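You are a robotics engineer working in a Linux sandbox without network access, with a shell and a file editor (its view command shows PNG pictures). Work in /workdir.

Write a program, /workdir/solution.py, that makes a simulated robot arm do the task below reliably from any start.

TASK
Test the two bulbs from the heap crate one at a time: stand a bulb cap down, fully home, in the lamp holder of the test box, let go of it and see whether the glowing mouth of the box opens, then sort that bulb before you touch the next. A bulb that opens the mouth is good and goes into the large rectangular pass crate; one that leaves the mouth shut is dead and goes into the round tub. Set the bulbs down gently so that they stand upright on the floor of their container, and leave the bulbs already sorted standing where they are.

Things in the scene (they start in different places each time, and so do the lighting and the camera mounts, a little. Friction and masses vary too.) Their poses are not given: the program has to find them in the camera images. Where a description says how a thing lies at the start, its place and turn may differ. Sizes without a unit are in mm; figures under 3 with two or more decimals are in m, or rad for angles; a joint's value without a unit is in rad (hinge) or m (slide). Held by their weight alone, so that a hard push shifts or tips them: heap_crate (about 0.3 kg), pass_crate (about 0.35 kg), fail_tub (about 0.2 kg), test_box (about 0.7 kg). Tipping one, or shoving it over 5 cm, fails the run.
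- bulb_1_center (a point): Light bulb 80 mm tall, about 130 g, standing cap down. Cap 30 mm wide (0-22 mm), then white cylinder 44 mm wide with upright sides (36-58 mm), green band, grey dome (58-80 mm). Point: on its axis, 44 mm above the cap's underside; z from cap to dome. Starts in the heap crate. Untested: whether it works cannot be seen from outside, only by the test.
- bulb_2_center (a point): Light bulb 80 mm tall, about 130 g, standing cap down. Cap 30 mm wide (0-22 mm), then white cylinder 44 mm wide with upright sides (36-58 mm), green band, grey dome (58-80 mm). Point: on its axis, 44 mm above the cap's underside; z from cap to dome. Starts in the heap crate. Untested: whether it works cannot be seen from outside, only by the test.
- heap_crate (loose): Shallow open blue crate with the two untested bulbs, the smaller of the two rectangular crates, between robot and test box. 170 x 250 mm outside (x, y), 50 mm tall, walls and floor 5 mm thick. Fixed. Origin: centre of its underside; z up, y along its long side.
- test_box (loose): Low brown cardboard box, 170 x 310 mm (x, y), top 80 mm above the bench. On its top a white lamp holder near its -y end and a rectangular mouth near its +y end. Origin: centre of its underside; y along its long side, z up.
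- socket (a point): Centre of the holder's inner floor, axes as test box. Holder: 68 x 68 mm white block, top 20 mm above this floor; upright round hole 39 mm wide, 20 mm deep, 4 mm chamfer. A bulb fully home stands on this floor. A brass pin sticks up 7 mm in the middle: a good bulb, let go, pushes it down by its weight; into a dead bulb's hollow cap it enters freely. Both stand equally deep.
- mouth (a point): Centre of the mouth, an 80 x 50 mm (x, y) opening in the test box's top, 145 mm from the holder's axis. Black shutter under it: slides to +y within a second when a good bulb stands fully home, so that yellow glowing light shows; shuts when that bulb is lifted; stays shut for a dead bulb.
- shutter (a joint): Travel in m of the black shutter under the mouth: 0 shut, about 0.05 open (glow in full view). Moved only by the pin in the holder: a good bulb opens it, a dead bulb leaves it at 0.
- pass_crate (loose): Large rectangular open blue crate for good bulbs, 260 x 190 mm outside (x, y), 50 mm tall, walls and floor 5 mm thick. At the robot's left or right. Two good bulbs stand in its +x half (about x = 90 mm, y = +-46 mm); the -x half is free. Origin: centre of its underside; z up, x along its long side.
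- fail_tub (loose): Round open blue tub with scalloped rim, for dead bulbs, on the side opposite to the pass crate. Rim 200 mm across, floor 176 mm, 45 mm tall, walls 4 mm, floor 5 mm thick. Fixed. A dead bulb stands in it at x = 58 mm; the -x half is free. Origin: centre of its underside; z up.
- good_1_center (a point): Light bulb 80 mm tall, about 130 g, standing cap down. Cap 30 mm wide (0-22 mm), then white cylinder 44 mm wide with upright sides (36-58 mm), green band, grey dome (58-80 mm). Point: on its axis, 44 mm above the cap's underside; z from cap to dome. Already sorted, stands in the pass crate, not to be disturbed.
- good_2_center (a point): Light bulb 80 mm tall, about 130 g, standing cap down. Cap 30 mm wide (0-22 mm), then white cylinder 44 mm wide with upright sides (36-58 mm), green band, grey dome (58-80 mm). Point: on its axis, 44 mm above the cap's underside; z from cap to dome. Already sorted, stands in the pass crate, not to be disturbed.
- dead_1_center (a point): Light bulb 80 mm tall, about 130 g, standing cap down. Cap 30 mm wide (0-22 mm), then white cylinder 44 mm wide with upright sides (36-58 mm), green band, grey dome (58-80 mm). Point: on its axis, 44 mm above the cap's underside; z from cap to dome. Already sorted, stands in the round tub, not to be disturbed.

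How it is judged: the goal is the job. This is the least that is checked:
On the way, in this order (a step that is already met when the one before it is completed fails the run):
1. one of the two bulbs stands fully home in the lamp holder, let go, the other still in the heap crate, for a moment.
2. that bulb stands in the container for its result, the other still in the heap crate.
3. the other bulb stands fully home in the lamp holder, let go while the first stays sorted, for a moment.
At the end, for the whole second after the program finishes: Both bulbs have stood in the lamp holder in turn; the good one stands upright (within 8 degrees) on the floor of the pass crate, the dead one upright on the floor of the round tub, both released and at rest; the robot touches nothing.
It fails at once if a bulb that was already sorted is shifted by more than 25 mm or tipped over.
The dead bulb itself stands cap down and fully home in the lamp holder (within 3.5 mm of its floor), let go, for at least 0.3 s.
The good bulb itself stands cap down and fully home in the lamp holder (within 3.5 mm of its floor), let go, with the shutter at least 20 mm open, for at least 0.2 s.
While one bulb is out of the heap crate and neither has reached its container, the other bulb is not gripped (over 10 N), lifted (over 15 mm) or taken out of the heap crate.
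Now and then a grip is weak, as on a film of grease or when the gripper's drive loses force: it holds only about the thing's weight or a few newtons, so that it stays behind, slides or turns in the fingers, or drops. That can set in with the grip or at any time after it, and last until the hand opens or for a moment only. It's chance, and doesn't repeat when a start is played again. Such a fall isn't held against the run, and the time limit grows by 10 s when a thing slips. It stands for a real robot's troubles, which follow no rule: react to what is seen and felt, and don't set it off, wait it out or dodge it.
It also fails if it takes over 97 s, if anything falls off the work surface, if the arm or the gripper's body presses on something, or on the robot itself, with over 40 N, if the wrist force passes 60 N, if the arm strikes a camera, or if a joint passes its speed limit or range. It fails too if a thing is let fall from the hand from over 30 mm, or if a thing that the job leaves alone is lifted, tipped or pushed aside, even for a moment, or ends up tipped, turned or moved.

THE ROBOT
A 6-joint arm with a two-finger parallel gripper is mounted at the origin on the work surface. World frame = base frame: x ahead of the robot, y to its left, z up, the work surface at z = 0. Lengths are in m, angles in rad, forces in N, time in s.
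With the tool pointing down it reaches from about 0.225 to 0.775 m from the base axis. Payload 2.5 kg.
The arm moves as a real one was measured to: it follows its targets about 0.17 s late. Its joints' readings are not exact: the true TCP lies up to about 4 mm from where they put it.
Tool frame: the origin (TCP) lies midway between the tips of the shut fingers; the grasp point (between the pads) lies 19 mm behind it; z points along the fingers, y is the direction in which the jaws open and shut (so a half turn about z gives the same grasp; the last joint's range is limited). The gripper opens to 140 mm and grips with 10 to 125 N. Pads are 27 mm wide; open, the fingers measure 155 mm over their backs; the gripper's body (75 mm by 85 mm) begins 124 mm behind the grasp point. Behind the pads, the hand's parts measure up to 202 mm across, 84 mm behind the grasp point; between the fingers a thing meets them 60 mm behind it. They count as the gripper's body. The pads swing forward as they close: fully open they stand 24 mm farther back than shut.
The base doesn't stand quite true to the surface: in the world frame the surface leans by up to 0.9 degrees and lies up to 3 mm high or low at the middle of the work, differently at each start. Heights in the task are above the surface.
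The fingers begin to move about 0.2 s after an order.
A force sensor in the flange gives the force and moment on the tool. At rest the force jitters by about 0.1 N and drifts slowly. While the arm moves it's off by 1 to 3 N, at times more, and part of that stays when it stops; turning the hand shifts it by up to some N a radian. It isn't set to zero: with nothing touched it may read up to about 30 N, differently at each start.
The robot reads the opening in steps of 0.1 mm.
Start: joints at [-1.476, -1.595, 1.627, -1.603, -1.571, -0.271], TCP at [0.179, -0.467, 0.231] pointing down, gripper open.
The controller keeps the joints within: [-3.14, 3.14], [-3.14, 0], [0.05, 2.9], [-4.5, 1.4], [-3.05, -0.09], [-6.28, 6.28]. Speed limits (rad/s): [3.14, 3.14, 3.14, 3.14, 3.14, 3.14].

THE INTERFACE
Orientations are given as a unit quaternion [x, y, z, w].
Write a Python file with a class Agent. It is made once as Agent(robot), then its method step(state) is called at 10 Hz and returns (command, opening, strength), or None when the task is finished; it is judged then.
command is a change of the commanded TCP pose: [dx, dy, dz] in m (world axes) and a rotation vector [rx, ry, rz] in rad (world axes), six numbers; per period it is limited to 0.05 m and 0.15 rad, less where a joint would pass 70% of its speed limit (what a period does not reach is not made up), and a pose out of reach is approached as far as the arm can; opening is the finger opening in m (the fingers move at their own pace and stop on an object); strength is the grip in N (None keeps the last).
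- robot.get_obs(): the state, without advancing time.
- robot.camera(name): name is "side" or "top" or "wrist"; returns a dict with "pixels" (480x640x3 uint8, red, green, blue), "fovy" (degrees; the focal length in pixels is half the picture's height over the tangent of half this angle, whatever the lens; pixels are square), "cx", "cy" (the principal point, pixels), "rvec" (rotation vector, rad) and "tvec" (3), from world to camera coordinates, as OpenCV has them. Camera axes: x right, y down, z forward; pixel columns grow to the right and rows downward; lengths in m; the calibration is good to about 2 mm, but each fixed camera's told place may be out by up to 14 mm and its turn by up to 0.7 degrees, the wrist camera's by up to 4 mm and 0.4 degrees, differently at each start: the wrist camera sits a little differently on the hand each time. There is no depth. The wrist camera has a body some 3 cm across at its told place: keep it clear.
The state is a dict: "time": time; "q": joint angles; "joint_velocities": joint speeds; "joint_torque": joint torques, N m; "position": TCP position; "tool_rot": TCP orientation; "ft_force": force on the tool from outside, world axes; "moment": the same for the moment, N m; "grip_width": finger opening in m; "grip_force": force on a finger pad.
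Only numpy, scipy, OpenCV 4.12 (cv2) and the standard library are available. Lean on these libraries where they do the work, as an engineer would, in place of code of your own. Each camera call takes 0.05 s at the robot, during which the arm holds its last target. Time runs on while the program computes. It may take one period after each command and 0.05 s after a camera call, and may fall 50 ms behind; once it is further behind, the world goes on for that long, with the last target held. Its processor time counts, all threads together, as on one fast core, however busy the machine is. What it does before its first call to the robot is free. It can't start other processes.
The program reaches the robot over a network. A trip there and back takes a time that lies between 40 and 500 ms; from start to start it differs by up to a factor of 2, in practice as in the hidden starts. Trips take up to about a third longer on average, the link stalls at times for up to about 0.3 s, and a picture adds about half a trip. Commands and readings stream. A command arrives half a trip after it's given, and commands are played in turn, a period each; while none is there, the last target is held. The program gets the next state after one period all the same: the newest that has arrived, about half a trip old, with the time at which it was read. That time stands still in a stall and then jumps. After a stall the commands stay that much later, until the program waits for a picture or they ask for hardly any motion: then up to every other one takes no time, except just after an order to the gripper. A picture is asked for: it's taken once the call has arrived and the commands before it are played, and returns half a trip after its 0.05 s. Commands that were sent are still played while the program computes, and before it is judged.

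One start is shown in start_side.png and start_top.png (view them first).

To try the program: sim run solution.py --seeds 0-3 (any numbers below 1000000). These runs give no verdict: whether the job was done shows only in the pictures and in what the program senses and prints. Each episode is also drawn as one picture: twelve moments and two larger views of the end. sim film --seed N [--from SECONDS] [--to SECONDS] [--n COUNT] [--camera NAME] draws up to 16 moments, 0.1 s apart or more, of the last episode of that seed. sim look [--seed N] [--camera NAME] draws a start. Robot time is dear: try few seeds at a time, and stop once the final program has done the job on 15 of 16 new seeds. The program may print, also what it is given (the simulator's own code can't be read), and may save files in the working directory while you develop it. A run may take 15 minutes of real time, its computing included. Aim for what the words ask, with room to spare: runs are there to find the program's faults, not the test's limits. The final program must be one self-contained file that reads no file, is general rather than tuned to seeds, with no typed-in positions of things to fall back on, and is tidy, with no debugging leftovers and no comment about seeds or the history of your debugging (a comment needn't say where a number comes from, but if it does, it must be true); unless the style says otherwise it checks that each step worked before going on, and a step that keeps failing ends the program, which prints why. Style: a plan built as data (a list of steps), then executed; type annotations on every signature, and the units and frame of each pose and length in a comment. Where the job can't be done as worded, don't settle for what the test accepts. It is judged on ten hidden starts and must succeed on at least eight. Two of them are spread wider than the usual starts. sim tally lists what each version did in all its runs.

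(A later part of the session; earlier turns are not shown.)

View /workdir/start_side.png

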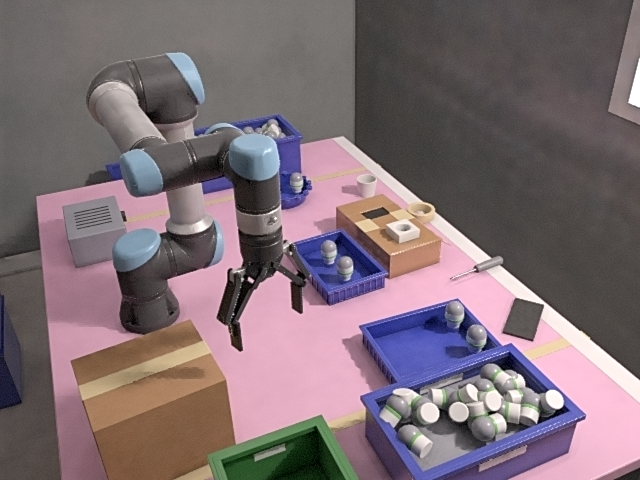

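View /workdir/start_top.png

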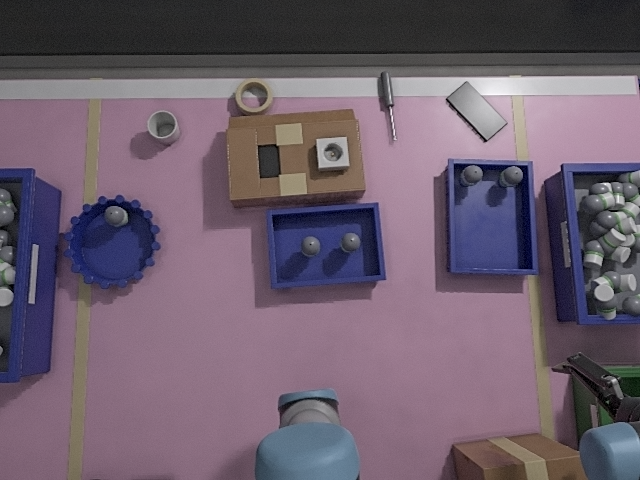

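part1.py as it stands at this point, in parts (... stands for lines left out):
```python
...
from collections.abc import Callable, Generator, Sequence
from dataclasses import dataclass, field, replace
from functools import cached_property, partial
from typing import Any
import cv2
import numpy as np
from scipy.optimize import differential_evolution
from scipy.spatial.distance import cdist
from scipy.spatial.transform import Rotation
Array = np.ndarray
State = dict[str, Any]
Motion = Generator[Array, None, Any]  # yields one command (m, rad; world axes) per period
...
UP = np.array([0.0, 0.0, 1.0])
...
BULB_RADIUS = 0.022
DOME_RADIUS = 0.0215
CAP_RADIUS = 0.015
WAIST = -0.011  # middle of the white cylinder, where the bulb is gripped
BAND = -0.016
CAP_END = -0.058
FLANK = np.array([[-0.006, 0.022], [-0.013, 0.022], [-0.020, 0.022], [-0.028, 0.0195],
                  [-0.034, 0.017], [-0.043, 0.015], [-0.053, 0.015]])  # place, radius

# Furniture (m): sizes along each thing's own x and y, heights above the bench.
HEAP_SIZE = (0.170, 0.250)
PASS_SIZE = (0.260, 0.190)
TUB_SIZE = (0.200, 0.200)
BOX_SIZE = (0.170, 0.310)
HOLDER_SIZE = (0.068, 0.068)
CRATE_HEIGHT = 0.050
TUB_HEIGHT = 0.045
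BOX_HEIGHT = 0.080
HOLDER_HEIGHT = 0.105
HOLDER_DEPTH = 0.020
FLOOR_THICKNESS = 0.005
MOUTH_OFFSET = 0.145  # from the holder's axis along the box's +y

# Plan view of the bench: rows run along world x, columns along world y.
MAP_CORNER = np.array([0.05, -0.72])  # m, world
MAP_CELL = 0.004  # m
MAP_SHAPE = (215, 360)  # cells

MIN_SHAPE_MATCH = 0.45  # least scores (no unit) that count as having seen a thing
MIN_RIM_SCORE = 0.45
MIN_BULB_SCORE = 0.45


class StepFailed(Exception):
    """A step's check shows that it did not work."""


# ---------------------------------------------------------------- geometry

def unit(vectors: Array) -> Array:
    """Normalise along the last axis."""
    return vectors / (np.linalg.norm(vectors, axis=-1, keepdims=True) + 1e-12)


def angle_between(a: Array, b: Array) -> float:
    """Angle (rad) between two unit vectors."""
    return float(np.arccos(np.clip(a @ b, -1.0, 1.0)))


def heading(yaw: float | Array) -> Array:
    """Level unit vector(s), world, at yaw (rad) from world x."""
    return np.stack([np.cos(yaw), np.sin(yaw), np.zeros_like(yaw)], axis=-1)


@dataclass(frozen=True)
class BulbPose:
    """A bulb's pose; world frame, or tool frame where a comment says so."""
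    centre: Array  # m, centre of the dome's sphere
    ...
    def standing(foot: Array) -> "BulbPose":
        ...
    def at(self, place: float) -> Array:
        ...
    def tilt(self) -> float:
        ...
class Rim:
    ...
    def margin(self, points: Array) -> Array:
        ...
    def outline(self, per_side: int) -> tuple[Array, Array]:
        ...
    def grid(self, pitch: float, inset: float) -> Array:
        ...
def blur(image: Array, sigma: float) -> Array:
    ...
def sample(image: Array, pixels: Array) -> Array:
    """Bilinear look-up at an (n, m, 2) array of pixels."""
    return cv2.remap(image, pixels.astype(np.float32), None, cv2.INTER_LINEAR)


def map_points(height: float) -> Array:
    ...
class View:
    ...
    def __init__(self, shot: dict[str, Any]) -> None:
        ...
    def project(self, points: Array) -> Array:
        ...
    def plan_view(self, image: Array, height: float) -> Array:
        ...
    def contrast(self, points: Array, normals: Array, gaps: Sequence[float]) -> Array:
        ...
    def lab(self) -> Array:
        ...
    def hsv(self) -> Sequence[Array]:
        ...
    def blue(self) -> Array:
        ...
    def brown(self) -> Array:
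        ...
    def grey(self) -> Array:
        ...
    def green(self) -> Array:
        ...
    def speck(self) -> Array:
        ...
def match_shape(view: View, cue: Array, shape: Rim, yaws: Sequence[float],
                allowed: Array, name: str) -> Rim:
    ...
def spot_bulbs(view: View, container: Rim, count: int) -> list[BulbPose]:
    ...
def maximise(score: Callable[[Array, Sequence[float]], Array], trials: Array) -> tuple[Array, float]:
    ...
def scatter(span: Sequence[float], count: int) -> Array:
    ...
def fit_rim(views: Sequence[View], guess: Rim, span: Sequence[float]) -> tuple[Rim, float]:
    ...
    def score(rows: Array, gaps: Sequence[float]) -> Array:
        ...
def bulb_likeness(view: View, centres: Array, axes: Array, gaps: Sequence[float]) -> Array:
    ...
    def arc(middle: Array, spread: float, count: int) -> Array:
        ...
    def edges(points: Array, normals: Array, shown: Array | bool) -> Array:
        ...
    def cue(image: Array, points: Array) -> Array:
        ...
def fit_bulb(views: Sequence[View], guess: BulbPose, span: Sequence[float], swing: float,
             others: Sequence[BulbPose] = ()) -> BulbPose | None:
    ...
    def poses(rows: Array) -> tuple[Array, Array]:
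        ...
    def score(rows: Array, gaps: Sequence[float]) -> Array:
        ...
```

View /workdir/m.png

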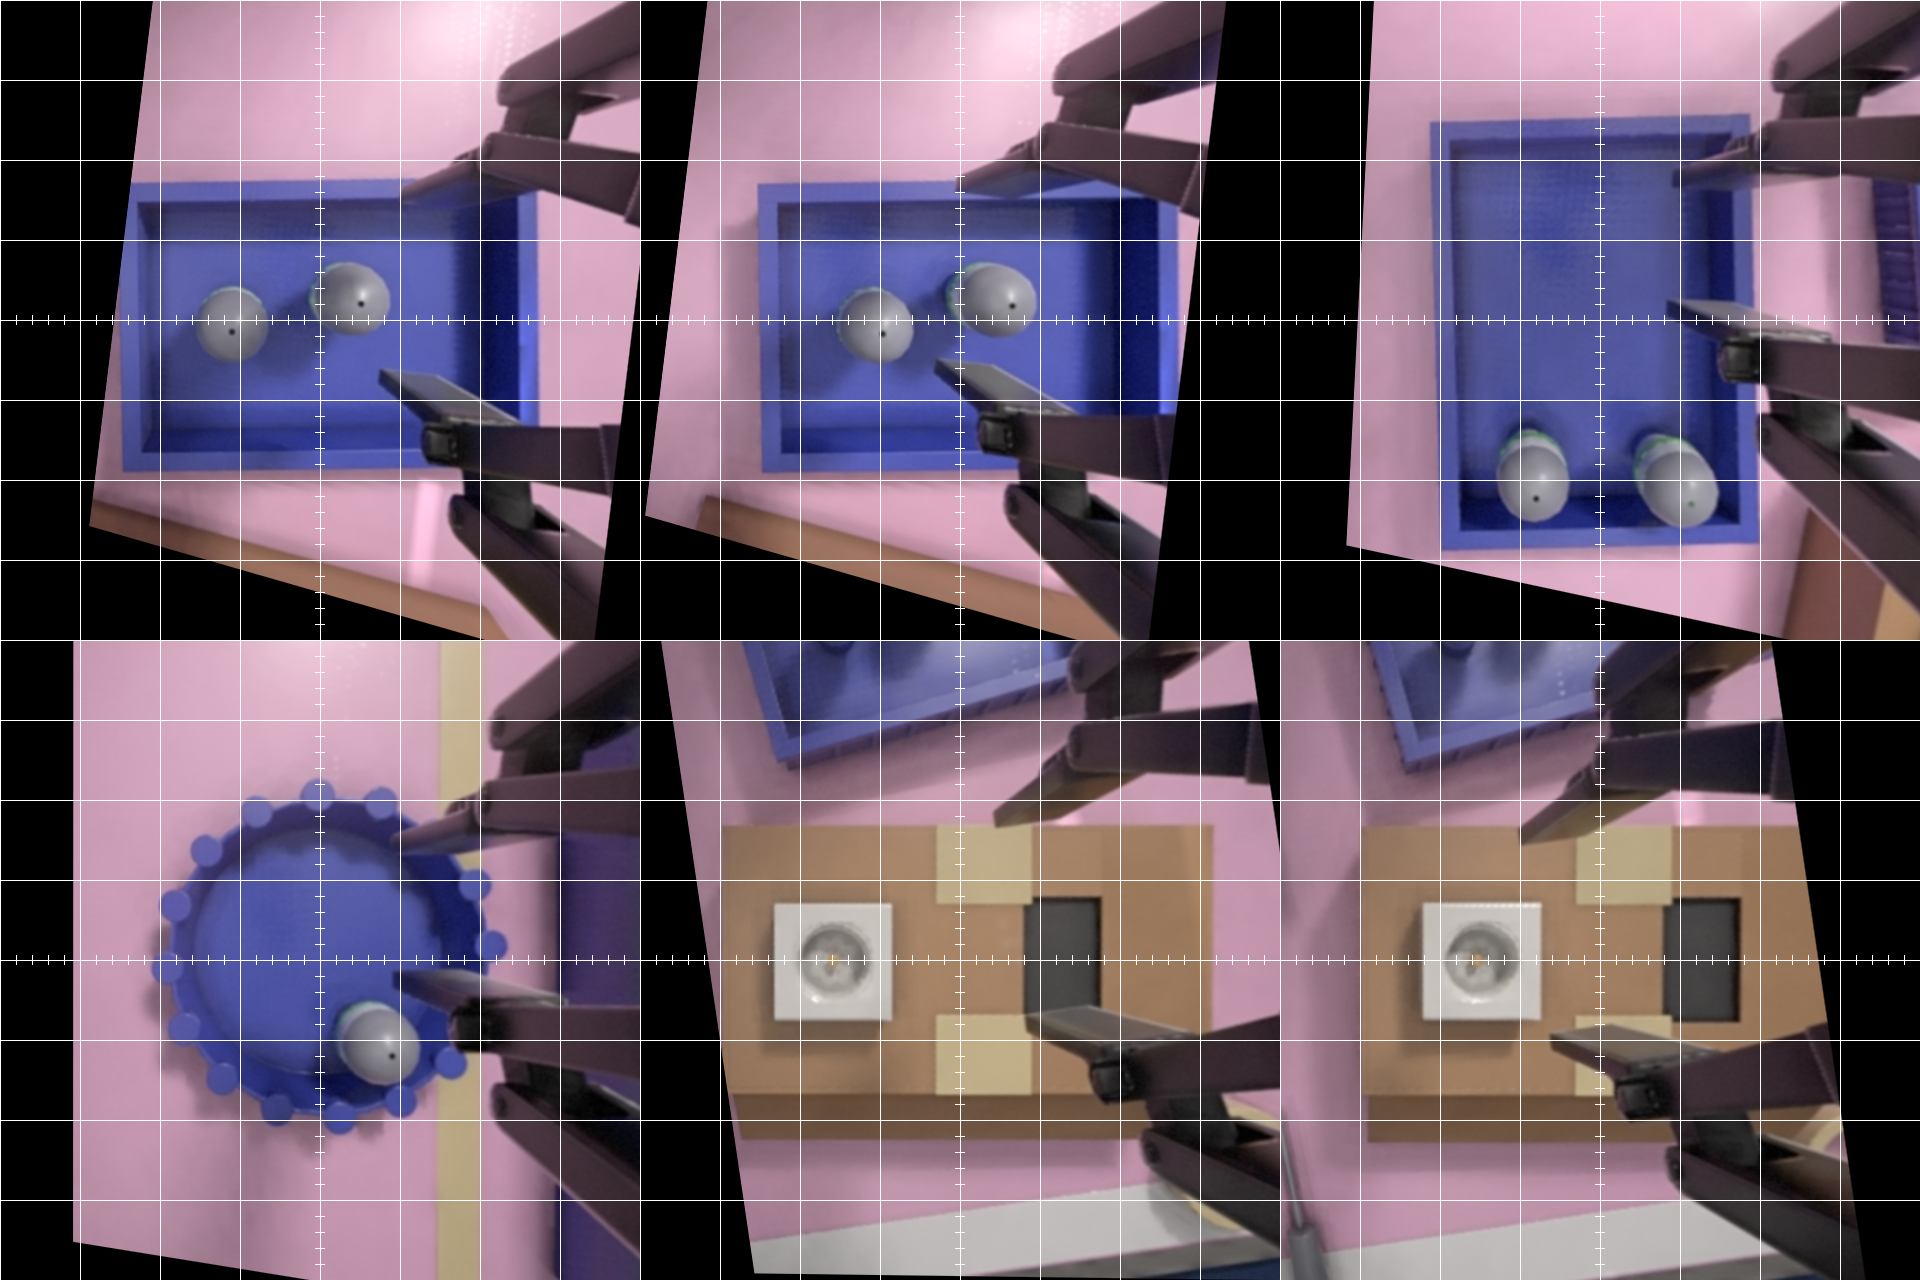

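```bash
cd /workdir; python3 - <<'E'
s=open('part1.py').read()
s=s.replace("""HEAP_SIZE = (0.170, 0.250)
PASS_SIZE = (0.260, 0.190)
TUB_SIZE = (0.200, 0.200)
""","""HEAP_SIZE = (0.180, 0.260)  # the crates over their lips
PASS_SIZE = (0.270, 0.200)
TUB_SIZE = (0.204, 0.204)  # through the scallops
""").replace("FLOOR_THICKNESS = 0.005\n","FLOOR_THICKNESS = 0.005\nRIM_WIDTH = 0.011\nBOX_OFFSET = 0.075  # from the holder's axis to the box's centre, along the box's +y\n")
s=s.replace("None, cv2.INTER_LINEAR)","None, cv2.INTER_LINEAR,\n                     borderMode=cv2.BORDER_REPLICATE)")
s=s.replace('''MIN_BULB_SCORE = 0.45
''','''MIN_BULB_SCORE = 0.45

# Arm and hand.
PERIOD = 0.1  # s
TOP_SPEED = 0.45  # m/s
TOP_ACCELERATION = 1.3  # m/s^2
WRIST_BACK = 0.344  # m, from the TCP back along the tool to the fifth joint's axis
WRIST_LINK = 0.100  # m, along that axis to the fourth joint's
WRIST_OFFSET = 0.134  # m, along the fourth joint's axis to the forearm
WRIST_RADIUS = 0.065  # m, of the wrist's housings
CAMERA_PLACE = np.array([0.084, 0.0, -0.225])  # m, tool frame
GRASP_BACK = 0.019  # m, from the TCP back to the grasp point
WIDE_OPENING = 0.072  # m
NARROW_OPENING = 0.056  # m
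HELD_WIDTHS = (0.037, 0.050)  # m, the opening with a bulb between the pads
GRIP_STRENGTH = 25.0  # N
TOUCH_FORCE = 4.0  # N
LOOK_HEIGHT = 0.065  # m, TCP above what the wrist camera measures
STEREO_BASE = 0.09  # m, between two wrist pictures of one thing
UPRIGHT = np.radians(9.0)  # rad, most tilt that a standing bulb is measured to have
MAX_FAILURES = 4  # of any one step
''')
open('part1.py','w').write(s)
E
cat > part2.py <<'E'


def newly_grey_places(before: View, after: View, height: float) -> list[Array]:
    """Places (m, world, at a height in m) where something grey has appeared, plainest first."""
    change = np.linalg.norm(after.lab - before.lab, axis=-1)
    news = blur(after.plan_view(np.maximum(after.grey, after.green) * (change > 8), height), 3.0)
    peaks = (news == cv2.dilate(news, np.ones((21, 21), np.uint8))) & (news > 0.2)
    return list(map_points(height)[peaks][np.argsort(-news[peaks])])


def mouth_glows(view: View, holder: Rim) -> bool:
    """Whether the box's mouth is lit yellow; it must look either lit or shut."""
    centre = (holder.centre + MOUTH_OFFSET * heading(holder.yaw + np.pi / 2)
              + (BOX_HEIGHT - HOLDER_HEIGHT) * UP)
    pixels = view.project(Rim(centre, holder.yaw, (0.050, 0.034)).grid(0.003, 0.0))[None]
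    red, green, blue = sample(view.rgb, pixels)[0].T
    yellow = (green > 150) & (green - blue > 30) & (green > 0.8 * red)
    unlit = (green - blue < 20) & (green < 200)
    if yellow.mean() < 0.4 and unlit.mean() < 0.8:
        raise StepFailed("the mouth looks neither lit nor shut")
    return bool(yellow.mean() >= 0.4)


# ----------------------------------------------------------- hand planning

def tool_rotation(hand: Array) -> Rotation:
    """Tool-to-world rotation of a hand pose."""
    return Rotation.from_euler("ZXY", [hand[3], np.pi, hand[4]])


def usable_yaw(yaw: float) -> float:
    """The same heading (rad), within the turn that keeps the last joint in its range."""
    return (yaw + 1.5 * np.pi) % (2 * np.pi) - 1.5 * np.pi


def clearance(hand: Array, opening: float, obstacles: Array) -> float:
    """Gap (m) from hand and wrist to obstacle points (m, world); negative if the pose won't do."""
    tool = tool_rotation(hand).as_matrix()
    wrist = hand[:3] - WRIST_BACK * tool[:, 2]
    radius = np.hypot(*wrist[:2])
    if not 0.235 < radius < 0.8:
        return -1.0
    joint_axis = heading(np.arctan2(wrist[1], wrist[0]) + np.arccos(WRIST_OFFSET / radius))
    housings = (wrist + WRIST_LINK * unit(np.cross(joint_axis, tool[:, 2]))
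                - np.linspace(0, 1.2 * WRIST_OFFSET, 4)[:, None] * joint_axis)
    camera_gap = cdist(housings, [hand[:3] + tool @ CAMERA_PLACE]).min() - WRIST_RADIUS
    if abs(joint_axis @ tool[:, 2]) > 0.9 or camera_gap < 0.03 or housings[:, 2].min() < 0.1:
        return -1.0
    jaw = opening / 2
    parts = np.array([  # boxes (m, tool frame, mirrored in y): least and greatest corner
        [[-0.0135, jaw - 0.002, -0.030], [0.0135, jaw + 0.008, 0.0]],  # fingertip
        [[-0.0135, jaw, -0.060], [0.0135, jaw + 0.014, -0.030]],  # finger
        [[-0.020, 0.0, -0.145], [0.020, jaw + 0.042, -0.060]],  # linkage
        [[-0.040, 0.0, -0.245], [0.040, 0.045, -0.145]],  # body
        [[-0.060, 0.0, -0.410], [0.060, 0.060, -0.245]],  # last joints
        [CAMERA_PLACE - 0.03, CAMERA_PLACE + 0.03]])
    local = (obstacles - hand[:3]) @ tool
    local[:, 1] = np.abs(local[:, 1])
    gaps = [np.maximum(low - local, local - high).max(axis=1).min() for low, high in parts]
    return float(min(*gaps, cdist(housings, obstacles).min() - WRIST_RADIUS))


@dataclass(frozen=True)
class Stance:
    """A way to have the open hand around a bulb."""
    hand: Array  # hand pose
    opening: float  # m
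    cost: float  # m of clearance that it must gain to be worth its awkwardness


def best_stance(stances: Sequence[Stance], obstacles: Array, ample: float) -> Stance | None:
    """The best stance that is free of obstacles (m, world); room beyond ample (m) doesn't count."""
    best, best_merit = None, -np.inf
    for stance in sorted(stances, key=lambda each: each.cost):
        if ample - stance.cost <= best_merit:
            break
        room = clearance(stance.hand, stance.opening, obstacles)
        if room > 0.001 and min(room, ample) - stance.cost > best_merit:
            best, best_merit = stance, min(room, ample) - stance.cost
    return best


def upright_grasps(bulb: BulbPose, yaw: float) -> list[Stance]:
    """Grasps from straight above, the nearer to yaw (rad) the better."""
    tcp = bulb.at(WAIST) - GRASP_BACK * UP
    return [Stance(np.r_[tcp, usable_yaw(yaw + turn), 0.0], opening,
                   0.005 * abs(turn) + 0.6 * (WIDE_OPENING - opening))
            for turn in np.radians(np.arange(-90, 90, 10))
            for opening in (WIDE_OPENING, NARROW_OPENING)]


def fallen_grasps(bulb: BulbPose, yaw: float) -> list[Stance]:
    """Grasps across a tipped bulb, the nearer to yaw (rad) the better.

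    The hand leans towards the dome, best by half the bulb's tilt: it then leans as
    little to the other side once the bulb is upright.
    """
    azimuth = np.arctan2(bulb.axis[1], bulb.axis[0])
    stances = []
    for lean in np.radians(np.arange(0, 61, 7.5)):
        if abs(bulb.tilt - lean) > np.radians(78):
            continue
        depth = min(GRASP_BACK, (BULB_RADIUS - 0.005 - 0.0135 * np.sin(lean)) / np.cos(lean))
        tcp = bulb.at(WAIST) - depth * (np.sin(lean) * heading(azimuth) + np.cos(lean) * UP)
        for angles in ([usable_yaw(azimuth + np.pi), lean], [usable_yaw(azimuth), -lean]):
            cost = 0.02 * abs(lean - bulb.tilt / 2) + 0.0005 * abs(angles[0] - yaw)
            stances.append(Stance(np.r_[tcp, angles], WIDE_OPENING, cost))
            stances += [Stance(np.r_[tcp + shift * heading(azimuth + np.pi / 2), angles],
                               NARROW_OPENING, cost + 0.004 + abs(shift))
                        for shift in (-0.003, 0.0, 0.003)]
    return stances


def placements(held: BulbPose, foot: Array, yaw: float) -> list[Stance]:
    """Stances that stand a held bulb (tool frame) on foot (m, world), best at yaw (rad)."""
    pitch = np.arctan2(held.axis[0], -held.axis[2])
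    stances = []
    for turn in np.radians(np.arange(-180, 180, 15)):
        hand = np.r_[BulbPose.standing(foot).centre, usable_yaw(yaw + turn), pitch]
        hand[:3] -= tool_rotation(hand).apply(held.centre)
        stances.append(Stance(hand, WIDE_OPENING, 0.004 * abs(hand[3] - yaw)))
    return stances


# ------------------------------------------------------------------ motion

class Arm:
    """Motions of arm and gripper, each a generator of commands."""

    def __init__(self, robot: Any, state: State) -> None:
        self.robot = robot
        self.state = state
        self.rotation = Rotation.from_quat(state["tool_rot"])  # commanded, tool to world
        ahead = self.rotation.apply([1.0, 0.0, 0.0])
        self.hand = np.r_[state["position"], np.arctan2(ahead[1], ahead[0]), 0.0]  # commanded
        self.opening: float = state["grip_width"]  # m, commanded
        self.holding = False

    def command(self, hand: Array) -> Motion:
        """Order a hand pose for one period, watching for a lost bulb."""
        rotation = tool_rotation(hand)
        change = np.r_[hand[:3] - self.hand[:3], (rotation * self.rotation.inv()).as_rotvec()]
        self.hand, self.rotation = hand, rotation
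        yield change
        if self.holding and self.state["grip_width"] < HELD_WIDTHS[0]:
            self.holding = False
            raise StepFailed("the bulb slipped out of the fingers")

    def wait(self, duration: float) -> Motion:
        """Hold still for a duration (s)."""
        for _ in range(round(duration / PERIOD)):
            yield from self.command(self.hand)

    def move(self, goal: Array, speed: float = TOP_SPEED) -> Motion:
        """Go straight and smoothly to a hand pose, at no more than speed (m/s)."""
        start, way = self.hand, goal - self.hand
        travel = np.linalg.norm(way[:3])
        swing = WRIST_BACK * np.hypot(way[4], way[3] * np.sin(max(abs(start[4]), abs(goal[4]))))
        length = max(travel + swing, WRIST_BACK * np.hypot(*way[3:]), 0.5 * travel + 0.22 * abs(way[3]))
        duration = np.pi * max(length / speed / 2, np.sqrt(length / TOP_ACCELERATION / 2))
        for phase in np.linspace(0, np.pi, int(np.ceil(duration / PERIOD)) + 1)[1:]:
            yield from self.command(start + way * (1 - np.cos(phase)) / 2)

    def shift(self, offset: Array, speed: float = TOP_SPEED) -> Motion:
        """Move by an offset (m, world)."""
        yield from self.move(self.hand + np.r_[offset, 0.0, 0.0], speed)

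    def rise_to(self, height: float) -> Motion:
        """Bring the TCP straight up to at least a height (m, world)."""
        yield from self.shift(max(height - self.hand[2], 0.0) * UP)

    def travel(self, goal: Array, height: float) -> Motion:
        """Go up, across with the TCP at no less than a height (m, world), and down to a hand pose."""
        yield from self.rise_to(height)
        yield from self.move(np.r_[goal[:2], max(goal[2], height), goal[3:]])
        yield from self.move(goal, 0.25)

    def settle(self) -> Motion:
        """Wait for the arm to arrive; if it stops short, order the rest of the way once more."""
        goal = self.hand
        for _ in range(2):
            moving_at = self.state["time"]
            while self.state["time"] - moving_at < 0.9:
                turned = Rotation.from_quat(self.state["tool_rot"])
                if (np.linalg.norm(self.state["position"] - goal[:3]) < 0.001
                        and (turned * self.rotation.inv()).magnitude() < 0.01):
                    return
                yield from self.wait(PERIOD)
                if np.abs(self.state["joint_velocities"]).max() > 0.02:
                    moving_at = self.state["time"]
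            missing = (self.rotation * turned.inv()).as_rotvec()
            periods = int(np.linalg.norm(missing) / 0.05) + 1
            for _ in range(periods):
                yield np.r_[np.zeros(3), missing / periods]
            self.hand = np.r_[self.state["position"], goal[3:]]
            yield from self.move(goal, 0.1)
        raise StepFailed("the arm does not reach its target")

    def touch_down(self, lowest: float, lead: float) -> Motion:
        """Lower the TCP until it meets something or is at lowest (m, world).

        The order is never more than lead (m) ahead of the arm, which bounds the force
        however late the readings come. Returns the force met (N, world axes) or None.
        """
        yield from self.settle()
        yield from self.wait(PERIOD)
        tare = self.state["ft_force"]
        deadline = self.state["time"] + 8.0
        while self.state["position"][2] > lowest + 0.0012 and self.state["time"] < deadline:
            height = max(lowest, self.state["position"][2] - lead, self.hand[2] - 0.4 * lead)
            yield from self.command(np.r_[self.hand[:2], min(height, self.hand[2]), self.hand[3:]])
            force = self.state["ft_force"] - tare
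            if force[2] > TOUCH_FORCE:
                yield from self.command(np.r_[self.hand[:2], self.state["position"][2], self.hand[3:]])
                return force
        return None

    def grip(self) -> Motion:
        """Close on a bulb and check that it is held firmly."""
        open_width, self.opening = self.state["grip_width"], 0.0
        ordered_at = self.state["time"]
        while self.state["time"] - ordered_at < 1.6:
            width = self.state["grip_width"]
            yield from self.wait(PERIOD)
            if (HELD_WIDTHS[0] < width < min(HELD_WIDTHS[1], open_width)
                    and abs(self.state["grip_width"] - width) < 0.0003
                    and self.state["grip_force"] > GRIP_STRENGTH / 2):
                self.holding = True
                return
        raise StepFailed(f"no firm grip: {self.state['grip_force']:.1f} N "
                         f"at an opening of {self.state['grip_width']:.3f} m")

    def open_to(self, opening: float) -> Motion:
        """Set the fingers to an opening (m) and wait for them."""
        self.holding, self.opening = False, opening
        ordered_at = self.state["time"]
        while abs(self.state["grip_width"] - opening) > 0.003:
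            if self.state["time"] - ordered_at > 2.5:
                raise StepFailed("the fingers do not move as ordered")
            yield from self.wait(PERIOD)

    def look(self, camera: str = "wrist") -> Motion:
        """Come to rest and return a View."""
        yield from self.settle()
        return View(self.robot.camera(camera))


# ----------------------------------------------------------------- the job

@dataclass(eq=False)
class Bulb:
    """What is known of one bulb."""
    pose: BulbPose = BulbPose(np.full(3, np.nan), UP)  # world; unknown until the survey
    measured: bool = False  # the pose is fresh from the wrist camera
    disturbed: bool = False  # it may have fallen or rolled since
    held: BulbPose | None = None  # tool frame, while it is in the hand
    good: bool | None = None


@dataclass
class Scene:
    """The things on the bench (m, world)."""
    picture: View  # by the top camera, before anything was touched
    heap: Rim
    pass_crate: Rim
    tub: Rim
    holder: Rim
    bystanders: list[BulbPose]  # the bulbs that were already sorted
    stock_bins: Array  # points on the tall blue bins

    def shift(self, offset: Array) -> None:
        """Correct what only the top camera has seen by an offset (m, world)."""
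        self.heap, self.pass_crate, self.tub, *self.bystanders = (
            replace(thing, centre=thing.centre + offset)
            for thing in (self.heap, self.pass_crate, self.tub, *self.bystanders))

    @property
    def bench(self) -> float:
        """Height (m, world) of the bench under the heap crate."""
        return self.heap.centre[2] - CRATE_HEIGHT

    def obstacles(self, bulbs: Sequence[BulbPose]) -> Array:
        """Points (m, world) on the furniture and on the given bulbs."""
        box = Rim(self.holder.centre + BOX_OFFSET * heading(self.holder.yaw + np.pi / 2)
                  + (BOX_HEIGHT - HOLDER_HEIGHT) * UP, self.holder.yaw, BOX_SIZE)
        containers = [self.heap, self.pass_crate, self.tub]
        insides = [replace(rim, size=tuple(np.array(rim.size) - 2 * RIM_WIDTH)) for rim in containers]
        points = [rim.centre + rim.outline(30)[0] - drop * UP
                  for rim in (*containers, *insides, box) for drop in (0.0, 0.025)]
        points += [box.grid(0.02, 0.0), self.holder.centre + self.holder.outline(8)[0], self.stock_bins]
        ball = BULB_RADIUS * unit(scatter([1, 1, 1], 50))
        points += [bulb.at(place) + scale * ball
                   for bulb in bulbs for place, scale in ((0.0, 1.0), (-0.02, 1.0), (-0.045, 0.75))]
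        return np.concatenate(points)


def survey_scene(view: View) -> Scene:
    """Find the furniture and the sorted bulbs in the top camera's picture."""
    cells = map_points(0.0)
    yaws = np.radians(np.arange(-42, 43, 6))

    def find(cue: Array, size: tuple[float, float], height: float, allowed: Array, name: str) -> Rim:
        rough = match_shape(view, cue, Rim(height * UP, 0.0, size), yaws, allowed, name)
        return fit_rim([view], rough, (0.008, 0.008, 0.0, 0.07))[0]

    box = find(view.brown, BOX_SIZE, BOX_HEIGHT, cells[..., 0] > np.abs(cells[..., 1]), "test box")
    holder = match_shape(view, 1 - view.brown, Rim(HOLDER_HEIGHT * UP, 0.0, HOLDER_SIZE), [box.yaw],
                         (box.margin(cells) > 0.04)
                         & ((cells - box.centre) @ heading(box.yaw + np.pi / 2) < 0), "lamp holder")
    between = np.abs(cells @ unit(np.cross(UP, box.centre))) < 0.17
    heap = find(view.blue, HEAP_SIZE, CRATE_HEIGHT, between, "heap crate")
    aside = heap.margin(cells) < -0.08
    pass_crate = find(view.blue, PASS_SIZE, CRATE_HEIGHT, aside, "pass crate")
    opposite = cells[..., 1] * pass_crate.centre[1] < 0
    tub = match_shape(view, view.blue, Rim(TUB_HEIGHT * UP, 0.0, TUB_SIZE, True), [0.0],
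                      aside & opposite, "tub")

    other_blue = np.uint8(view.blue > 0.8)
    for rim in (heap, pass_crate, tub):
        cv2.fillConvexPoly(other_blue, np.int32(view.project(rim.centre + 1.25 * rim.outline(12)[0])), 0)
    bin_height = 0.18  # m, taken for anything else that is blue
    on_bins = view.plan_view(other_blue, bin_height)[::6, ::6] > 0.5
    return Scene(view, heap, pass_crate, tub, holder,
                 spot_bulbs(view, pass_crate, 2) + spot_bulbs(view, tub, 1),
                 map_points(bin_height)[::6, ::6][on_bins])


class Job:
    """The actions that the plan is made of. Each raises StepFailed if its check fails."""

    scene: Scene  # from the survey on

    def __init__(self, arm: Arm) -> None:
        self.arm = arm
        self.parked = arm.hand  # hand pose that leaves the top camera's view free
        self.bulbs = [Bulb(), Bulb()]

    @property
    def carry_height(self) -> float:
        """TCP height (m, world) at which a held bulb clears everything on its way."""
        return self.scene.holder.centre[2] + 0.06

    @property
    def holder_yaw(self) -> float:
        """Hand yaw (rad) at which the wrist camera sees the mouth between the fingers."""
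        return self.scene.holder.yaw - np.pi / 2

    @property
    def socket(self) -> Array:
        """Centre of the holder's inner floor (m, world)."""
        return self.scene.holder.centre - HOLDER_DEPTH * UP

    def others(self, bulb: Bulb) -> list[BulbPose]:
        """Poses of all bulbs but this one."""
        return self.scene.bystanders + [each.pose for each in self.bulbs if each is not bulb]

    def container(self, bulb: Bulb) -> Rim:
        """Where a tested bulb belongs."""
        return self.scene.pass_crate if bulb.good else self.scene.tub

    def is_home(self, bulb: Bulb) -> bool:
        """Whether the bulb has been seen to stand on the holder's floor."""
        error = bulb.pose.centre - BulbPose.standing(self.socket).centre
        return bool(bulb.measured and bulb.pose.tilt < UPRIGHT
                    and np.hypot(*error[:2]) < 0.01 and abs(error[2]) < 0.008)

    def is_sorted(self, bulb: Bulb) -> bool:
        """Whether the bulb has been seen to stand on the floor of its container."""
        foot = bulb.pose.at(CAP_END)
        return bool(bulb.measured and bulb.pose.tilt < UPRIGHT and foot[2] < self.scene.bench + 0.025
                    and self.container(bulb).margin(foot) > CAP_RADIUS)

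    def stereo(self, point: Array, yaw: float) -> Motion:
        """Return two wrist Views of a point (m, world), ending above it at yaw (rad)."""
        height = max(point[2] + LOOK_HEIGHT, self.scene.holder.centre[2] + 0.025)
        above = np.r_[point[:2], height, yaw, 0.0]
        yield from self.arm.travel(above - np.r_[STEREO_BASE * heading(yaw), 0.0, 0.0], height)
        first = yield from self.arm.look()
        yield from self.arm.move(above)
        return [first, (yield from self.arm.look())]

    def survey(self) -> Motion:
        """Find everything roughly, by the top camera."""
        view = yield from self.arm.look("top")
        self.scene = survey_scene(view)
        for bulb, pose in zip(self.bulbs, spot_bulbs(view, self.scene.heap, 2)):
            bulb.pose = pose

    def measure_holder(self) -> Motion:
        """Measure the holder by the wrist camera, which also shows the top camera's error."""
        self.arm.opening = WIDE_OPENING
        views = yield from self.stereo(self.scene.holder.centre, self.holder_yaw)
        holder, quality = fit_rim(views, self.scene.holder, (0.035, 0.035, 0.016, 0.12))
        if quality < MIN_RIM_SCORE:
            raise StepFailed("the wrist camera does not show the holder")
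        offset = holder.centre - self.scene.holder.centre
        self.scene.holder = holder
        self.correct_survey(offset)

    def correct_survey(self, offset: Array) -> None:
        """Shift the containers and all bulbs by an offset (m, world)."""
        self.scene.shift(offset)
        for bulb in self.bulbs:
            bulb.pose = replace(bulb.pose, centre=bulb.pose.centre + offset)

    def measure_heap(self) -> Motion:
        """Measure the first bulb, and by it the bench's height and the containers' places."""
        bulb = self.bulbs[0]
        rough = bulb.pose
        yield from self.locate(bulb)
        exact = bulb.pose
        self.correct_survey(exact.centre - rough.centre)
        bulb.pose = exact

    def inspect(self, bulb: Bulb, place: Array) -> Motion:
        """Look for the bulb's dome near a place (m, world); returns whether it is there."""
        guess, others = BulbPose(place, UP), self.others(bulb)
        stance = best_stance(upright_grasps(guess, self.holder_yaw), self.scene.obstacles(others), 0.018)
        views = yield from self.stereo(place, stance.hand[3] if stance else self.holder_yaw)
        pose = None if bulb.disturbed else fit_bulb(views, guess, (0.025, 0.025, 0.015), 0.25, others)
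        if pose is None or pose.tilt > UPRIGHT:
            pose = fit_bulb(views, guess, (0.045, 0.045, 0.04), 2.0, others)
        if pose is not None:
            bulb.pose, bulb.measured, bulb.disturbed = pose, True, False
        return pose is not None

    def locate(self, bulb: Bulb) -> Motion:
        """Measure the bulb where it was last known to be, or else where the top camera finds it."""
        if bulb.measured or (yield from self.inspect(bulb, bulb.pose.centre)):
            return
        yield from self.arm.travel(self.parked, self.carry_height)
        view = yield from self.arm.look("top")
        for place in newly_grey_places(self.scene.picture, view, self.scene.bench + 0.05):
            is_new = all(np.hypot(*(place - other.centre)[:2]) > 0.04 for other in self.others(bulb))
            if is_new and 0.24 < np.hypot(*place[:2]) < 0.77 and (yield from self.inspect(bulb, place)):
                return
        raise StepFailed("the bulb is nowhere to be seen within reach")

    def check_hold(self, bulb: Bulb) -> Motion:
        """See how the bulb sits in the fingers; returns how far (m) it has slid since the last look."""
        view = yield from self.arm.look()
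        tcp, tool = self.arm.hand[:3], self.arm.rotation
        expected = BulbPose(tcp + tool.apply(bulb.held.centre), tool.apply(bulb.held.axis))
        guess = replace(expected, centre=expected.centre - 0.01 * UP)
        seen = fit_bulb([view], guess, (0.015, 0.015, 0.022), 0.8)
        if seen is None:
            raise StepFailed("the bulb is not seen between the fingers")
        axis = seen.axis if angle_between(seen.axis, expected.axis) > 0.1 else expected.axis
        bulb.held = BulbPose(tool.inv().apply(seen.centre - tcp), tool.inv().apply(axis))
        return float(expected.centre[2] - seen.centre[2])

    def pick(self, bulb: Bulb) -> Motion:
        """Grip the bulb by its waist, lift it a little and see that it comes along."""
        arm, pose = self.arm, bulb.pose
        obstacles = self.scene.obstacles(self.others(bulb))
        if pose.tilt < UPRIGHT:
            pose = replace(pose, axis=UP)
            stance = best_stance(upright_grasps(pose, arm.hand[3]), obstacles, 0.012)
        else:
            stance = best_stance(fallen_grasps(pose, arm.hand[3]), obstacles, 0.01)
        if stance is None:
            raise StepFailed("there is no room for the fingers around the bulb")
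        arm.opening = stance.opening
        yield from arm.travel(stance.hand, arm.hand[2])
        yield from arm.settle()
        bulb.measured = False
        yield from arm.grip()
        to_tool = arm.rotation.inv()
        bulb.held = BulbPose(to_tool.apply(pose.centre - arm.hand[:3]), to_tool.apply(pose.axis))
        yield from arm.shift(0.012 * UP, 0.06)
        if (yield from self.check_hold(bulb)) > 0.008:
            raise StepFailed("the bulb stayed behind")

    def carry_over(self, bulb: Bulb, foot: Array, yaw: float, hover: float) -> Motion:
        """Bring the bulb upright to hover (m) above foot (m, world), best at hand yaw (rad).

        Returns the TCP height (m, world) at which the bulb would stand on foot.
        """
        obstacles = self.scene.obstacles(self.others(bulb))

        def plan_hand(near_yaw: float, lift: float) -> Array:
            stance = best_stance(placements(bulb.held, foot, near_yaw), obstacles, 0.02)
            if stance is None:
                raise StepFailed("there is no room for the hand where the bulb is to stand")
            return stance.hand + np.r_[lift * UP, 0.0, 0.0]

        yield from self.arm.travel(plan_hand(yaw, hover + 0.025), self.carry_height)
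        yield from self.check_hold(bulb)
        yield from self.arm.move(plan_hand(self.arm.hand[3], hover), 0.1)
        return self.arm.hand[2] - hover

    def let_go(self, bulb: Bulb) -> Motion:
        """Open the hand, draw it up off the bulb and see how the bulb stands."""
        arm = self.arm
        bulb.pose = BulbPose(arm.hand[:3] + arm.rotation.apply(bulb.held.centre), UP)
        bulb.held = None
        yield from arm.open_to(WIDE_OPENING)
        height = bulb.pose.centre[2] + LOOK_HEIGHT
        yield from arm.travel(np.r_[bulb.pose.centre[:2], height, arm.hand[3], 0.0], height)
        seen = fit_bulb([(yield from arm.look())], bulb.pose, (0.012, 0.012, 0.012), 0.4)
        if seen is None:
            raise StepFailed("the bulb does not stand where it was let go")
        bulb.pose, bulb.measured = seen, True

    def stand_in_holder(self, bulb: Bulb) -> Motion:
        """Lower the cap into the hole until it meets the floor, and let go."""
        home = yield from self.carry_over(bulb, self.socket, self.holder_yaw, HOLDER_DEPTH + 0.003)
        for _ in range(3):
            force = yield from self.arm.touch_down(home + 0.004, 0.005)
            if force is None or self.arm.hand[2] < home + 0.008:
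                break
            yield from self.arm.shift(0.003 * unit(force * [1, 1, 0]) + 0.002 * UP)  # off the chamfer
        else:
            raise StepFailed("the cap does not enter the holder")
        if force is None:
            yield from self.arm.touch_down(home - 0.007, 0.0025)
        yield from self.let_go(bulb)
        if not self.is_home(bulb):
            raise StepFailed("the bulb is not fully home")

    def read_mouth(self, bulb: Bulb) -> Motion:
        """Give the shutter its time and take the verdict from the mouth."""
        yield from self.arm.move(np.r_[self.arm.hand[:3], self.holder_yaw, 0.0])
        yield from self.arm.wait(0.3)
        bulb.good = mouth_glows((yield from self.arm.look()), self.scene.holder)
        print("The mouth glows: a good bulb." if bulb.good else "The mouth stays shut: a dead bulb.")

    def stand_in_container(self, bulb: Bulb) -> Motion:
        """Lower the bulb onto the freest spot of its container's floor, and let go."""
        container = self.container(bulb)
        spots = container.grid(0.005, 0.04)
        from_bulbs = cdist(spots[:, :2], [other.centre[:2] for other in self.others(bulb)]).min(axis=1)
        room = np.minimum(container.margin(spots), from_bulbs - BULB_RADIUS) + 0.05 * from_bulbs
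        foot = np.r_[spots[room.argmax(), :2], self.scene.bench + FLOOR_THICKNESS]
        floor = yield from self.carry_over(bulb, foot, self.arm.hand[3], 0.012)
        yield from self.arm.touch_down(floor - 0.015, 0.0025)
        yield from self.let_go(bulb)
        if not self.is_sorted(bulb):
            raise StepFailed("the bulb does not stand upright in its container")

    def withdraw(self) -> Motion:
        """End with the hand clear of everything."""
        yield from self.arm.rise_to(self.carry_height)
        yield from self.arm.settle()

    def recover(self, bulb: Bulb) -> Motion:
        """After a failure, empty the hand without dropping the bulb, and distrust its pose."""
        arm = self.arm
        if bulb.held is not None:
            bulb.pose = BulbPose(np.r_[arm.state["position"][:2], bulb.pose.centre[2]], UP)
        bulb.held, bulb.measured, bulb.disturbed = None, False, True
        yield from arm.open_to(WIDE_OPENING)


@dataclass(frozen=True)
class Step:
    """One entry of the plan."""
    name: str
    action: Callable[[], Motion]
    needless: Callable[[], bool] | None = None  # true if its aim is met already
    recovery: Callable[[], Motion] | None = None  # run after a failure
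    rewind: int = 0  # how many steps to go back after a failure


def build_plan(job: Job) -> list[Step]:
    """The whole job as a list of steps."""
    plan = [Step("survey the bench", job.survey),
            Step("measure the holder", job.measure_holder),
            Step("measure the heap", job.measure_heap)]
    for name, bulb in zip(("the first bulb", "the second bulb"), job.bulbs):
        locate, pick, recover = (partial(act, bulb) for act in (job.locate, job.pick, job.recover))
        is_home, is_sorted = partial(job.is_home, bulb), partial(job.is_sorted, bulb)
        plan += [
            Step(f"find {name} to test it", locate),
            Step(f"pick up {name} to test it", pick, is_home, recover, 1),
            Step(f"stand {name} in the holder", partial(job.stand_in_holder, bulb), is_home, recover, 2),
            Step(f"read the mouth for {name}", partial(job.read_mouth, bulb)),
            Step(f"find {name} to sort it", locate),
            Step(f"pick up {name} to sort it", pick, is_sorted, recover, 1),
            Step(f"sort {name}", partial(job.stand_in_container, bulb), is_sorted, recover, 2)]
    return plan + [Step("withdraw", job.withdraw)]


def execute(plan: Sequence[Step]) -> Motion:
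    """Run the steps in turn; retry after a failure, and stop if a step keeps failing."""
    failures = [0] * len(plan)
    index, recovery = 0, None
    while index < len(plan):
        step = plan[index]
        try:
            if recovery is not None:
                yield from recovery()
                recovery = None
            if step.needless is None or not step.needless():
                yield from step.action()
            index += 1
        except StepFailed as reason:
            failures[index] += 1
            if failures[index] == MAX_FAILURES:
                print(f"Giving up: could not {step.name} in {MAX_FAILURES} tries: {reason}.")
                return
            print(f"Could not {step.name}: {reason}. Trying again.")
            index, recovery = index - step.rewind, recovery or step.recovery
    print("Both bulbs are tested and stand in their containers.")


class Agent:
    """Plays the plan, one command per period."""

    def __init__(self, robot: Any) -> None:
        self.arm = Arm(robot, robot.get_obs())
        self.commands = execute(build_plan(Job(self.arm)))

    def step(self, state: State) -> tuple[Array, float, float] | None:
        """Returns the pose change (m, rad; world axes), the opening (m) and the strength (N)."""
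        self.arm.state = state
        command = next(self.commands, None)
        return None if command is None else (command, self.arm.opening, GRIP_STRENGTH)
E
cat > dbg.py <<'E'

# ---- development harness
import pickle as _pk, time as _tm, os as _os
np.set_printoptions(precision=4,suppress=True,linewidth=200)
_G={'pics':[],'log':[],'fits':[]}
def _t(): return '%5.1f'%_G['arm'].state['time']
_vi=View.__init__
def _v(s,shot):
    _vi(s,shot); s.idx=len(_G['pics']); _G['pics'].append(shot)
View.__init__=_v
_mx=maximise
def maximise(*a):
    r=_mx(*a); _G['q']=r[1]; return r
_fb=fit_bulb
def fit_bulb(views,guess,*a):
    t=_tm.process_time(); r=_fb(views,guess,*a)
    _G['fits'].append(([v.idx for v in views],(guess.centre,guess.axis),a[:2],r and (r.centre,r.axis)))
    print(_t(),'  fit',[v.idx for v in views],'q%.2f cpu%.2f'%(_G['q'],_tm.process_time()-t),r and f'{r.centre} d{(1e3*(r.centre-guess.centre)).round(1)} tilt {np.degrees(r.tilt):.1f}'); return r
_fr=fit_rim
def fit_rim(views,guess,*a):
    r=_fr(views,guess,*a)
    if len(views)>1: print(_t(),'  rim',r[0].centre,(1e3*(r[0].centre-guess.centre)).round(1),'%.3f q%.2f'%(r[0].yaw-guess.yaw,r[1]))
    return r
_td=Arm.touch_down
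def _tdn(s,lo,lead):
    t=s.state['time']; r=yield from _td(s,lo,lead)
    print(_t(),'  touch %.1fs above lowest %.1f'%(s.state['time']-t,1e3*(s.hand[2]-lo)),r if r is None else r.round(1),s.hand); return r
Arm.touch_down=_tdn
_sf=StepFailed.__init__
def _sfi(s,*a): _sf(s,*a); print(_t(),'!!',a,_G['arm'].state['position'])
StepFailed.__init__=_sfi
_A=Agent
class Agent(_A):
    def step(s,st):
        _G['arm']=s.arm; _G['log'].append((st,s.arm.hand,s.arm.opening,s.arm.holding))
        r=None
        try:
            r=_A.step(s,st)
            if r is not None and 'inject' in globals(): r=inject(s,st,r)
        finally:
            if r is None:
                n='d/r_%d.pkl'%(_G['pics'][0]['fovy']*1e5%1e5); print(n); _pk.dump({k:_G[k] for k in('pics','log','fits')},open(n,'wb'))
        return r
E
cat part1.py part2.py > solution.py; cat solution.py dbg.py > dev.py; sim run dev.py --seeds 0-2
```

```text
seed 0: ran (65.16 s, 1.27 s of it while the program computed)
  peaks (forces smoothed over 0.04 s; joint_speed as a share of its limit): {'wrist_N': 18.63, 'joint_speed': 0.46}
  printed:
      4.8   rim [ 0.7022 -0.0342  0.1137] [-7.8  9.8  8.7] 0.016 q0.71
      7.7   fit [3, 4] q0.72 cpu0.12 [ 0.4649 -0.1464  0.0662] d[ 6.7 -4.2 -5.5] tilt 2.1
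     10.6   fit [5] q0.78 cpu0.08 [ 0.4637 -0.1468  0.0779] d[-1.2 -0.4  9.7] tilt 3.2
     13.2   fit [6] q0.62 cpu0.08 [ 0.7021 -0.0344  0.1998] d[-0.1 -0.2 10.1] tilt 2.7
     15.7   touch 1.9s above lowest 0.0 None [ 0.7034 -0.0334  0.1259 -1.471   0.    ]
     17.0   touch 1.3s above lowest 6.1 [-1.2  0.4  8.3] [ 0.7034 -0.0334  0.121  -1.471   0.    ]
     18.5   fit [7] q0.69 cpu0.07 [ 0.7028 -0.0333  0.1488] d[ 0.6  0.9 -2. ] tilt 0.3
    The mouth glows: a good bulb.
     21.7   fit [9] q0.71 cpu0.09 [ 0.7015 -0.0343  0.1625] d[-1.2 -1.  11.7] tilt 2.9
     25.1   fit [10] q0.82 cpu0.09 [ 0.5082 -0.3565  0.1072] d[ 0.7 -1.1 14.1] tilt 3.6
     28.4   touch 2.6s above lowest 17.7 [-0.9  1.6  8. ] [ 0.5081 -0.3533  0.033  -1.471   0.    ]
     30.4   fit [11] q0.74 cpu0.07 [ 0.5074 -0.3534  0.0654] d[-0.1  2.  -3.4] tilt 1.6
     34.0   fit [12, 13] q0.77 cpu0.13 [ 0.4808 -0.0585  0.0673] d[-4.  -4.1  1.1] tilt 2.1
     37.1   fit [14] q0.81 cpu0.08 [ 0.4802 -0.0597  0.0688] d[-0.6 -1.2 -0.5] tilt 2.0
     37.1 !! ('the bulb stayed behind',) [ 0.4808 -0.0585  0.0489]
    Could not pick up the second bulb to test it: the bulb stayed behind. Trying again.
     40.8   fit [15, 16] q0.74 cpu0.18 [ 0.4797 -0.0587  0.0669] d[-1.2 -0.2 -0.3] tilt 2.2
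     43.7   fit [17] q0.84 cpu0.09 [ 0.4808 -0.0604  0.0818] d[ 1.1 -1.7 12.9] tilt 3.4
     46.6   fit [18] q0.62 cpu0.08 [ 0.7019 -0.0333  0.1978] d[-0.4  0.9  8.1] tilt 0.6
     49.4   touch 2.1s above lowest 0.0 None [ 0.7034 -0.0333  0.1247 -1.471  -0.    ]
     50.4   touch 1.0s above lowest 7.3 [-1.5 -0.1  8.5] [ 0.7034 -0.0333  0.1211 -1.471  -0.    ]
     52.1   fit [19] q0.69 cpu0.06 [ 0.703  -0.0336  0.15  ] d[ 0.7  0.6 -2.1] tilt 0.9
    The mouth stays shut: a dead bulb.
     55.3   fit [21] q0.68 cpu0.07 [ 0.7019 -0.0343  0.162 ] d[-1.1 -0.7 10.1] tilt 0.6
     58.6   fit [22] q0.60 cpu0.09 [0.5685 0.3693 0.1047] d[-0.3 -0.3 11.5] tilt 2.9
     61.0   touch 1.6s above lowest 20.9 [-1.1 -1.2  7.7] [ 0.5704  0.3696  0.0405 -2.2564 -0.    ]
     62.6   fit [23] q0.78 cpu0.07 [0.57   0.3701 0.0703] d[ 1.1  0.5 -1.8] tilt 1.2
    Both bulbs are tested and stand in their containers.
    d/r_28960.pkl
seed 1: ran (58.25 s, 1.1 s of it while the program computed)
  peaks (forces smoothed over 0.04 s; joint_speed as a share of its limit): {'wrist_N': 21.03, 'joint_speed': 0.56}
  printed:
      4.7   rim [ 0.6852 -0.0434  0.1083] [ 15.2 -11.4   3.3] 0.003 q0.71
      7.6   fit [3, 4] q0.68 cpu0.13 [ 0.4436 -0.0046  0.0655] d[-1.6 -1.2 -0.8] tilt 1.2
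     10.4   fit [5] q0.70 cpu0.08 [ 0.4459 -0.0059  0.078 ] d[ 2.3 -1.2 10.5] tilt 2.6
     12.9   fit [6] q0.59 cpu0.09 [ 0.6851 -0.0432  0.1937] d[-0.1  0.3  9.4] tilt 3.0
     15.5   touch 1.9s above lowest 0.0 None [ 0.6829 -0.0425  0.1204 -1.7163  0.    ]
     16.6   touch 1.1s above lowest 7.2 [-2.4  0.3  8.1] [ 0.6829 -0.0425  0.1166 -1.7163  0.    ]
     18.3   fit [7] q0.65 cpu0.07 [ 0.6855 -0.043   0.1444] d[ 0.3  0.4 -2. ] tilt 2.2
    The mouth glows: a good bulb.
     21.6   fit [9] q0.65 cpu0.09 [ 0.688  -0.0435  0.157 ] d[ 2.5 -0.5 10.6] tilt 2.3
     24.5   fit [10] q0.68 cpu0.08 [ 0.4779 -0.2811  0.1042] d[-0.2 -0.2 11.7] tilt 2.6
     27.8   touch 2.5s above lowest 15.7 [-1.7  0.3  5.9] [ 0.4758 -0.2803  0.0339 -1.7163  0.    ]
     29.6   fit [11] q0.64 cpu0.07 [ 0.4787 -0.28    0.0643] d[ 0.6  0.9 -1.9] tilt 1.8
     33.0   fit [12, 13] q0.74 cpu0.12 [0.419  0.0618 0.0664] d[-0.5 -1.5  0.9] tilt 3.1
     35.8   fit [14] q0.87 cpu0.08 [0.4201 0.0596 0.077 ] d[ 1.  -2.2  8.6] tilt 1.3
     38.4   fit [15] q0.59 cpu0.09 [ 0.6851 -0.0433  0.1917] d[-0.1  0.1  7.4] tilt 0.2
     41.3   touch 2.4s above lowest 0.0 None [ 0.6829 -0.0429  0.1244 -1.7163  0.    ]
     42.4   touch 1.1s above lowest 6.5 [-1.2 -0.2  4.5] [ 0.6829 -0.0429  0.1199 -1.7163  0.    ]
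     44.0   fit [16] q0.66 cpu0.07 [ 0.6861 -0.0433  0.145 ] d[ 0.9  0.1 -0.8] tilt 2.5
    The mouth stays shut: a dead bulb.
     47.2   fit [18] q0.66 cpu0.09 [ 0.6886 -0.0443  0.1577] d[ 2.5 -1.  10.7] tilt 2.2
     51.0   fit [19] q0.81 cpu0.07 [0.4052 0.4222 0.1037] d[-0.3 -0.1 11.1] tilt 1.0
     54.1   touch 2.3s above lowest 16.3 [-0.8 -1.   4.4] [ 0.4061  0.4251  0.035  -3.0253  0.    ]
     55.8   fit [20] q0.81 cpu0.07 [0.4062 0.424  0.0689] d[0.7 1.6 2.1] tilt 1.1
    Both bulbs are tested and stand in their containers.
    d/r_28960.pkl
seed 2: ran (57.15 s, 1.16 s of it while the program computed)
  peaks (forces smoothed over 0.04 s; joint_speed as a share of its limit): {'wrist_N': 17.33, 'joint_speed': 0.51}
  printed:
      4.7   rim [ 0.7065 -0.0841  0.1087] [-11.5   3.9   3.7] 0.007 q0.71
      7.8   fit [3, 4] q0.73 cpu0.12 [0.4478 0.0269 0.063 ] d[ 1.3 -1.  -3.6] tilt 1.9
     10.6   fit [5] q0.73 cpu0.08 [0.4467 0.0254 0.077 ] d[-1.1 -1.5 11.9] tilt 2.9
     13.2   fit [6] q0.58 cpu0.08 [ 0.7062 -0.0833  0.1922] d[-0.3  0.8  7.6] tilt 0.6
     15.8   touch 1.9s above lowest 0.0 None [ 0.7074 -0.0832  0.1212 -1.3877 -0.    ]
     16.8   touch 1.0s above lowest 6.8 [-0.9 -0.3  4.6] [ 0.7074 -0.0832  0.1169 -1.3877 -0.    ]
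     18.4   fit [7] q0.66 cpu0.07 [ 0.7058 -0.0833  0.1438] d[-0.7  0.8 -2.6] tilt 0.9
    The mouth glows: a good bulb.
     21.8   fit [9] q0.62 cpu0.09 [ 0.7049 -0.0844  0.1574] d[-0.9 -1.  11.6] tilt 2.4
     25.4   fit [10] q0.77 cpu0.08 [0.4637 0.3604 0.1015] d[ 0.1 -0.3 11.5] tilt 2.2
     28.0   touch 1.8s above lowest 19.9 [-0.2  0.2  4.3] [ 0.4645  0.3619  0.0349 -1.3877 -0.    ]
     29.6   fit [11] q0.73 cpu0.07 [0.4625 0.3622 0.0615] d[-1.2  1.6 -6.5] tilt 1.4
     32.6   fit [12, 13] q0.73 cpu0.11 [0.4877 0.1028 0.0648] d[-0.1 -0.1  1.7] tilt 2.5
     35.4   fit [14] q0.76 cpu0.09 [0.4868 0.1012 0.0781] d[-0.8 -1.6 11.4] tilt 3.3
     38.1   fit [15] q0.59 cpu0.08 [ 0.7065 -0.083   0.1911] d[-0.   1.1  6.4] tilt 0.4
     40.7   touch 1.9s above lowest 0.0 None [ 0.7074 -0.0836  0.1229 -1.3877 -0.    ]
     41.9   touch 1.2s above lowest 5.5 [-1.6 -0.3  7. ] [ 0.7074 -0.0836  0.1174 -1.3877 -0.    ]
     43.4   fit [16] q0.66 cpu0.06 [ 0.7064 -0.0836  0.144 ] d[-0.1  0.6 -1.2] tilt 1.4
    The mouth stays shut: a dead bulb.
     46.7   fit [18] q0.62 cpu0.09 [ 0.7054 -0.0845  0.1575] d[-1.  -1.  11.5] tilt 2.2
     49.9   fit [19] q0.77 cpu0.09 [ 0.3834 -0.2576  0.1037] d[ 0.6 -0.5 13.6] tilt 3.5
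     53.1   touch 2.4s above lowest 14.8 [-0.6 -0.7  6.1] [ 0.3822 -0.2552  0.0277 -0.6023  0.    ]
     54.7   fit [20] q0.75 cpu0.09 [ 0.3817 -0.2556  0.059 ] d[-1.1  1.5 -3.9] tilt 3.4
    Both bulbs are tested and stand in their containers.
    d/r_28960.pkl
seed 0 drawn, picture: /workdir/pics/film_6_0.png
seed 1 drawn, picture: /workdir/pics/film_6_1.png
seed 2 drawn, picture: /workdir/pics/film_6_2.png
3 run
```

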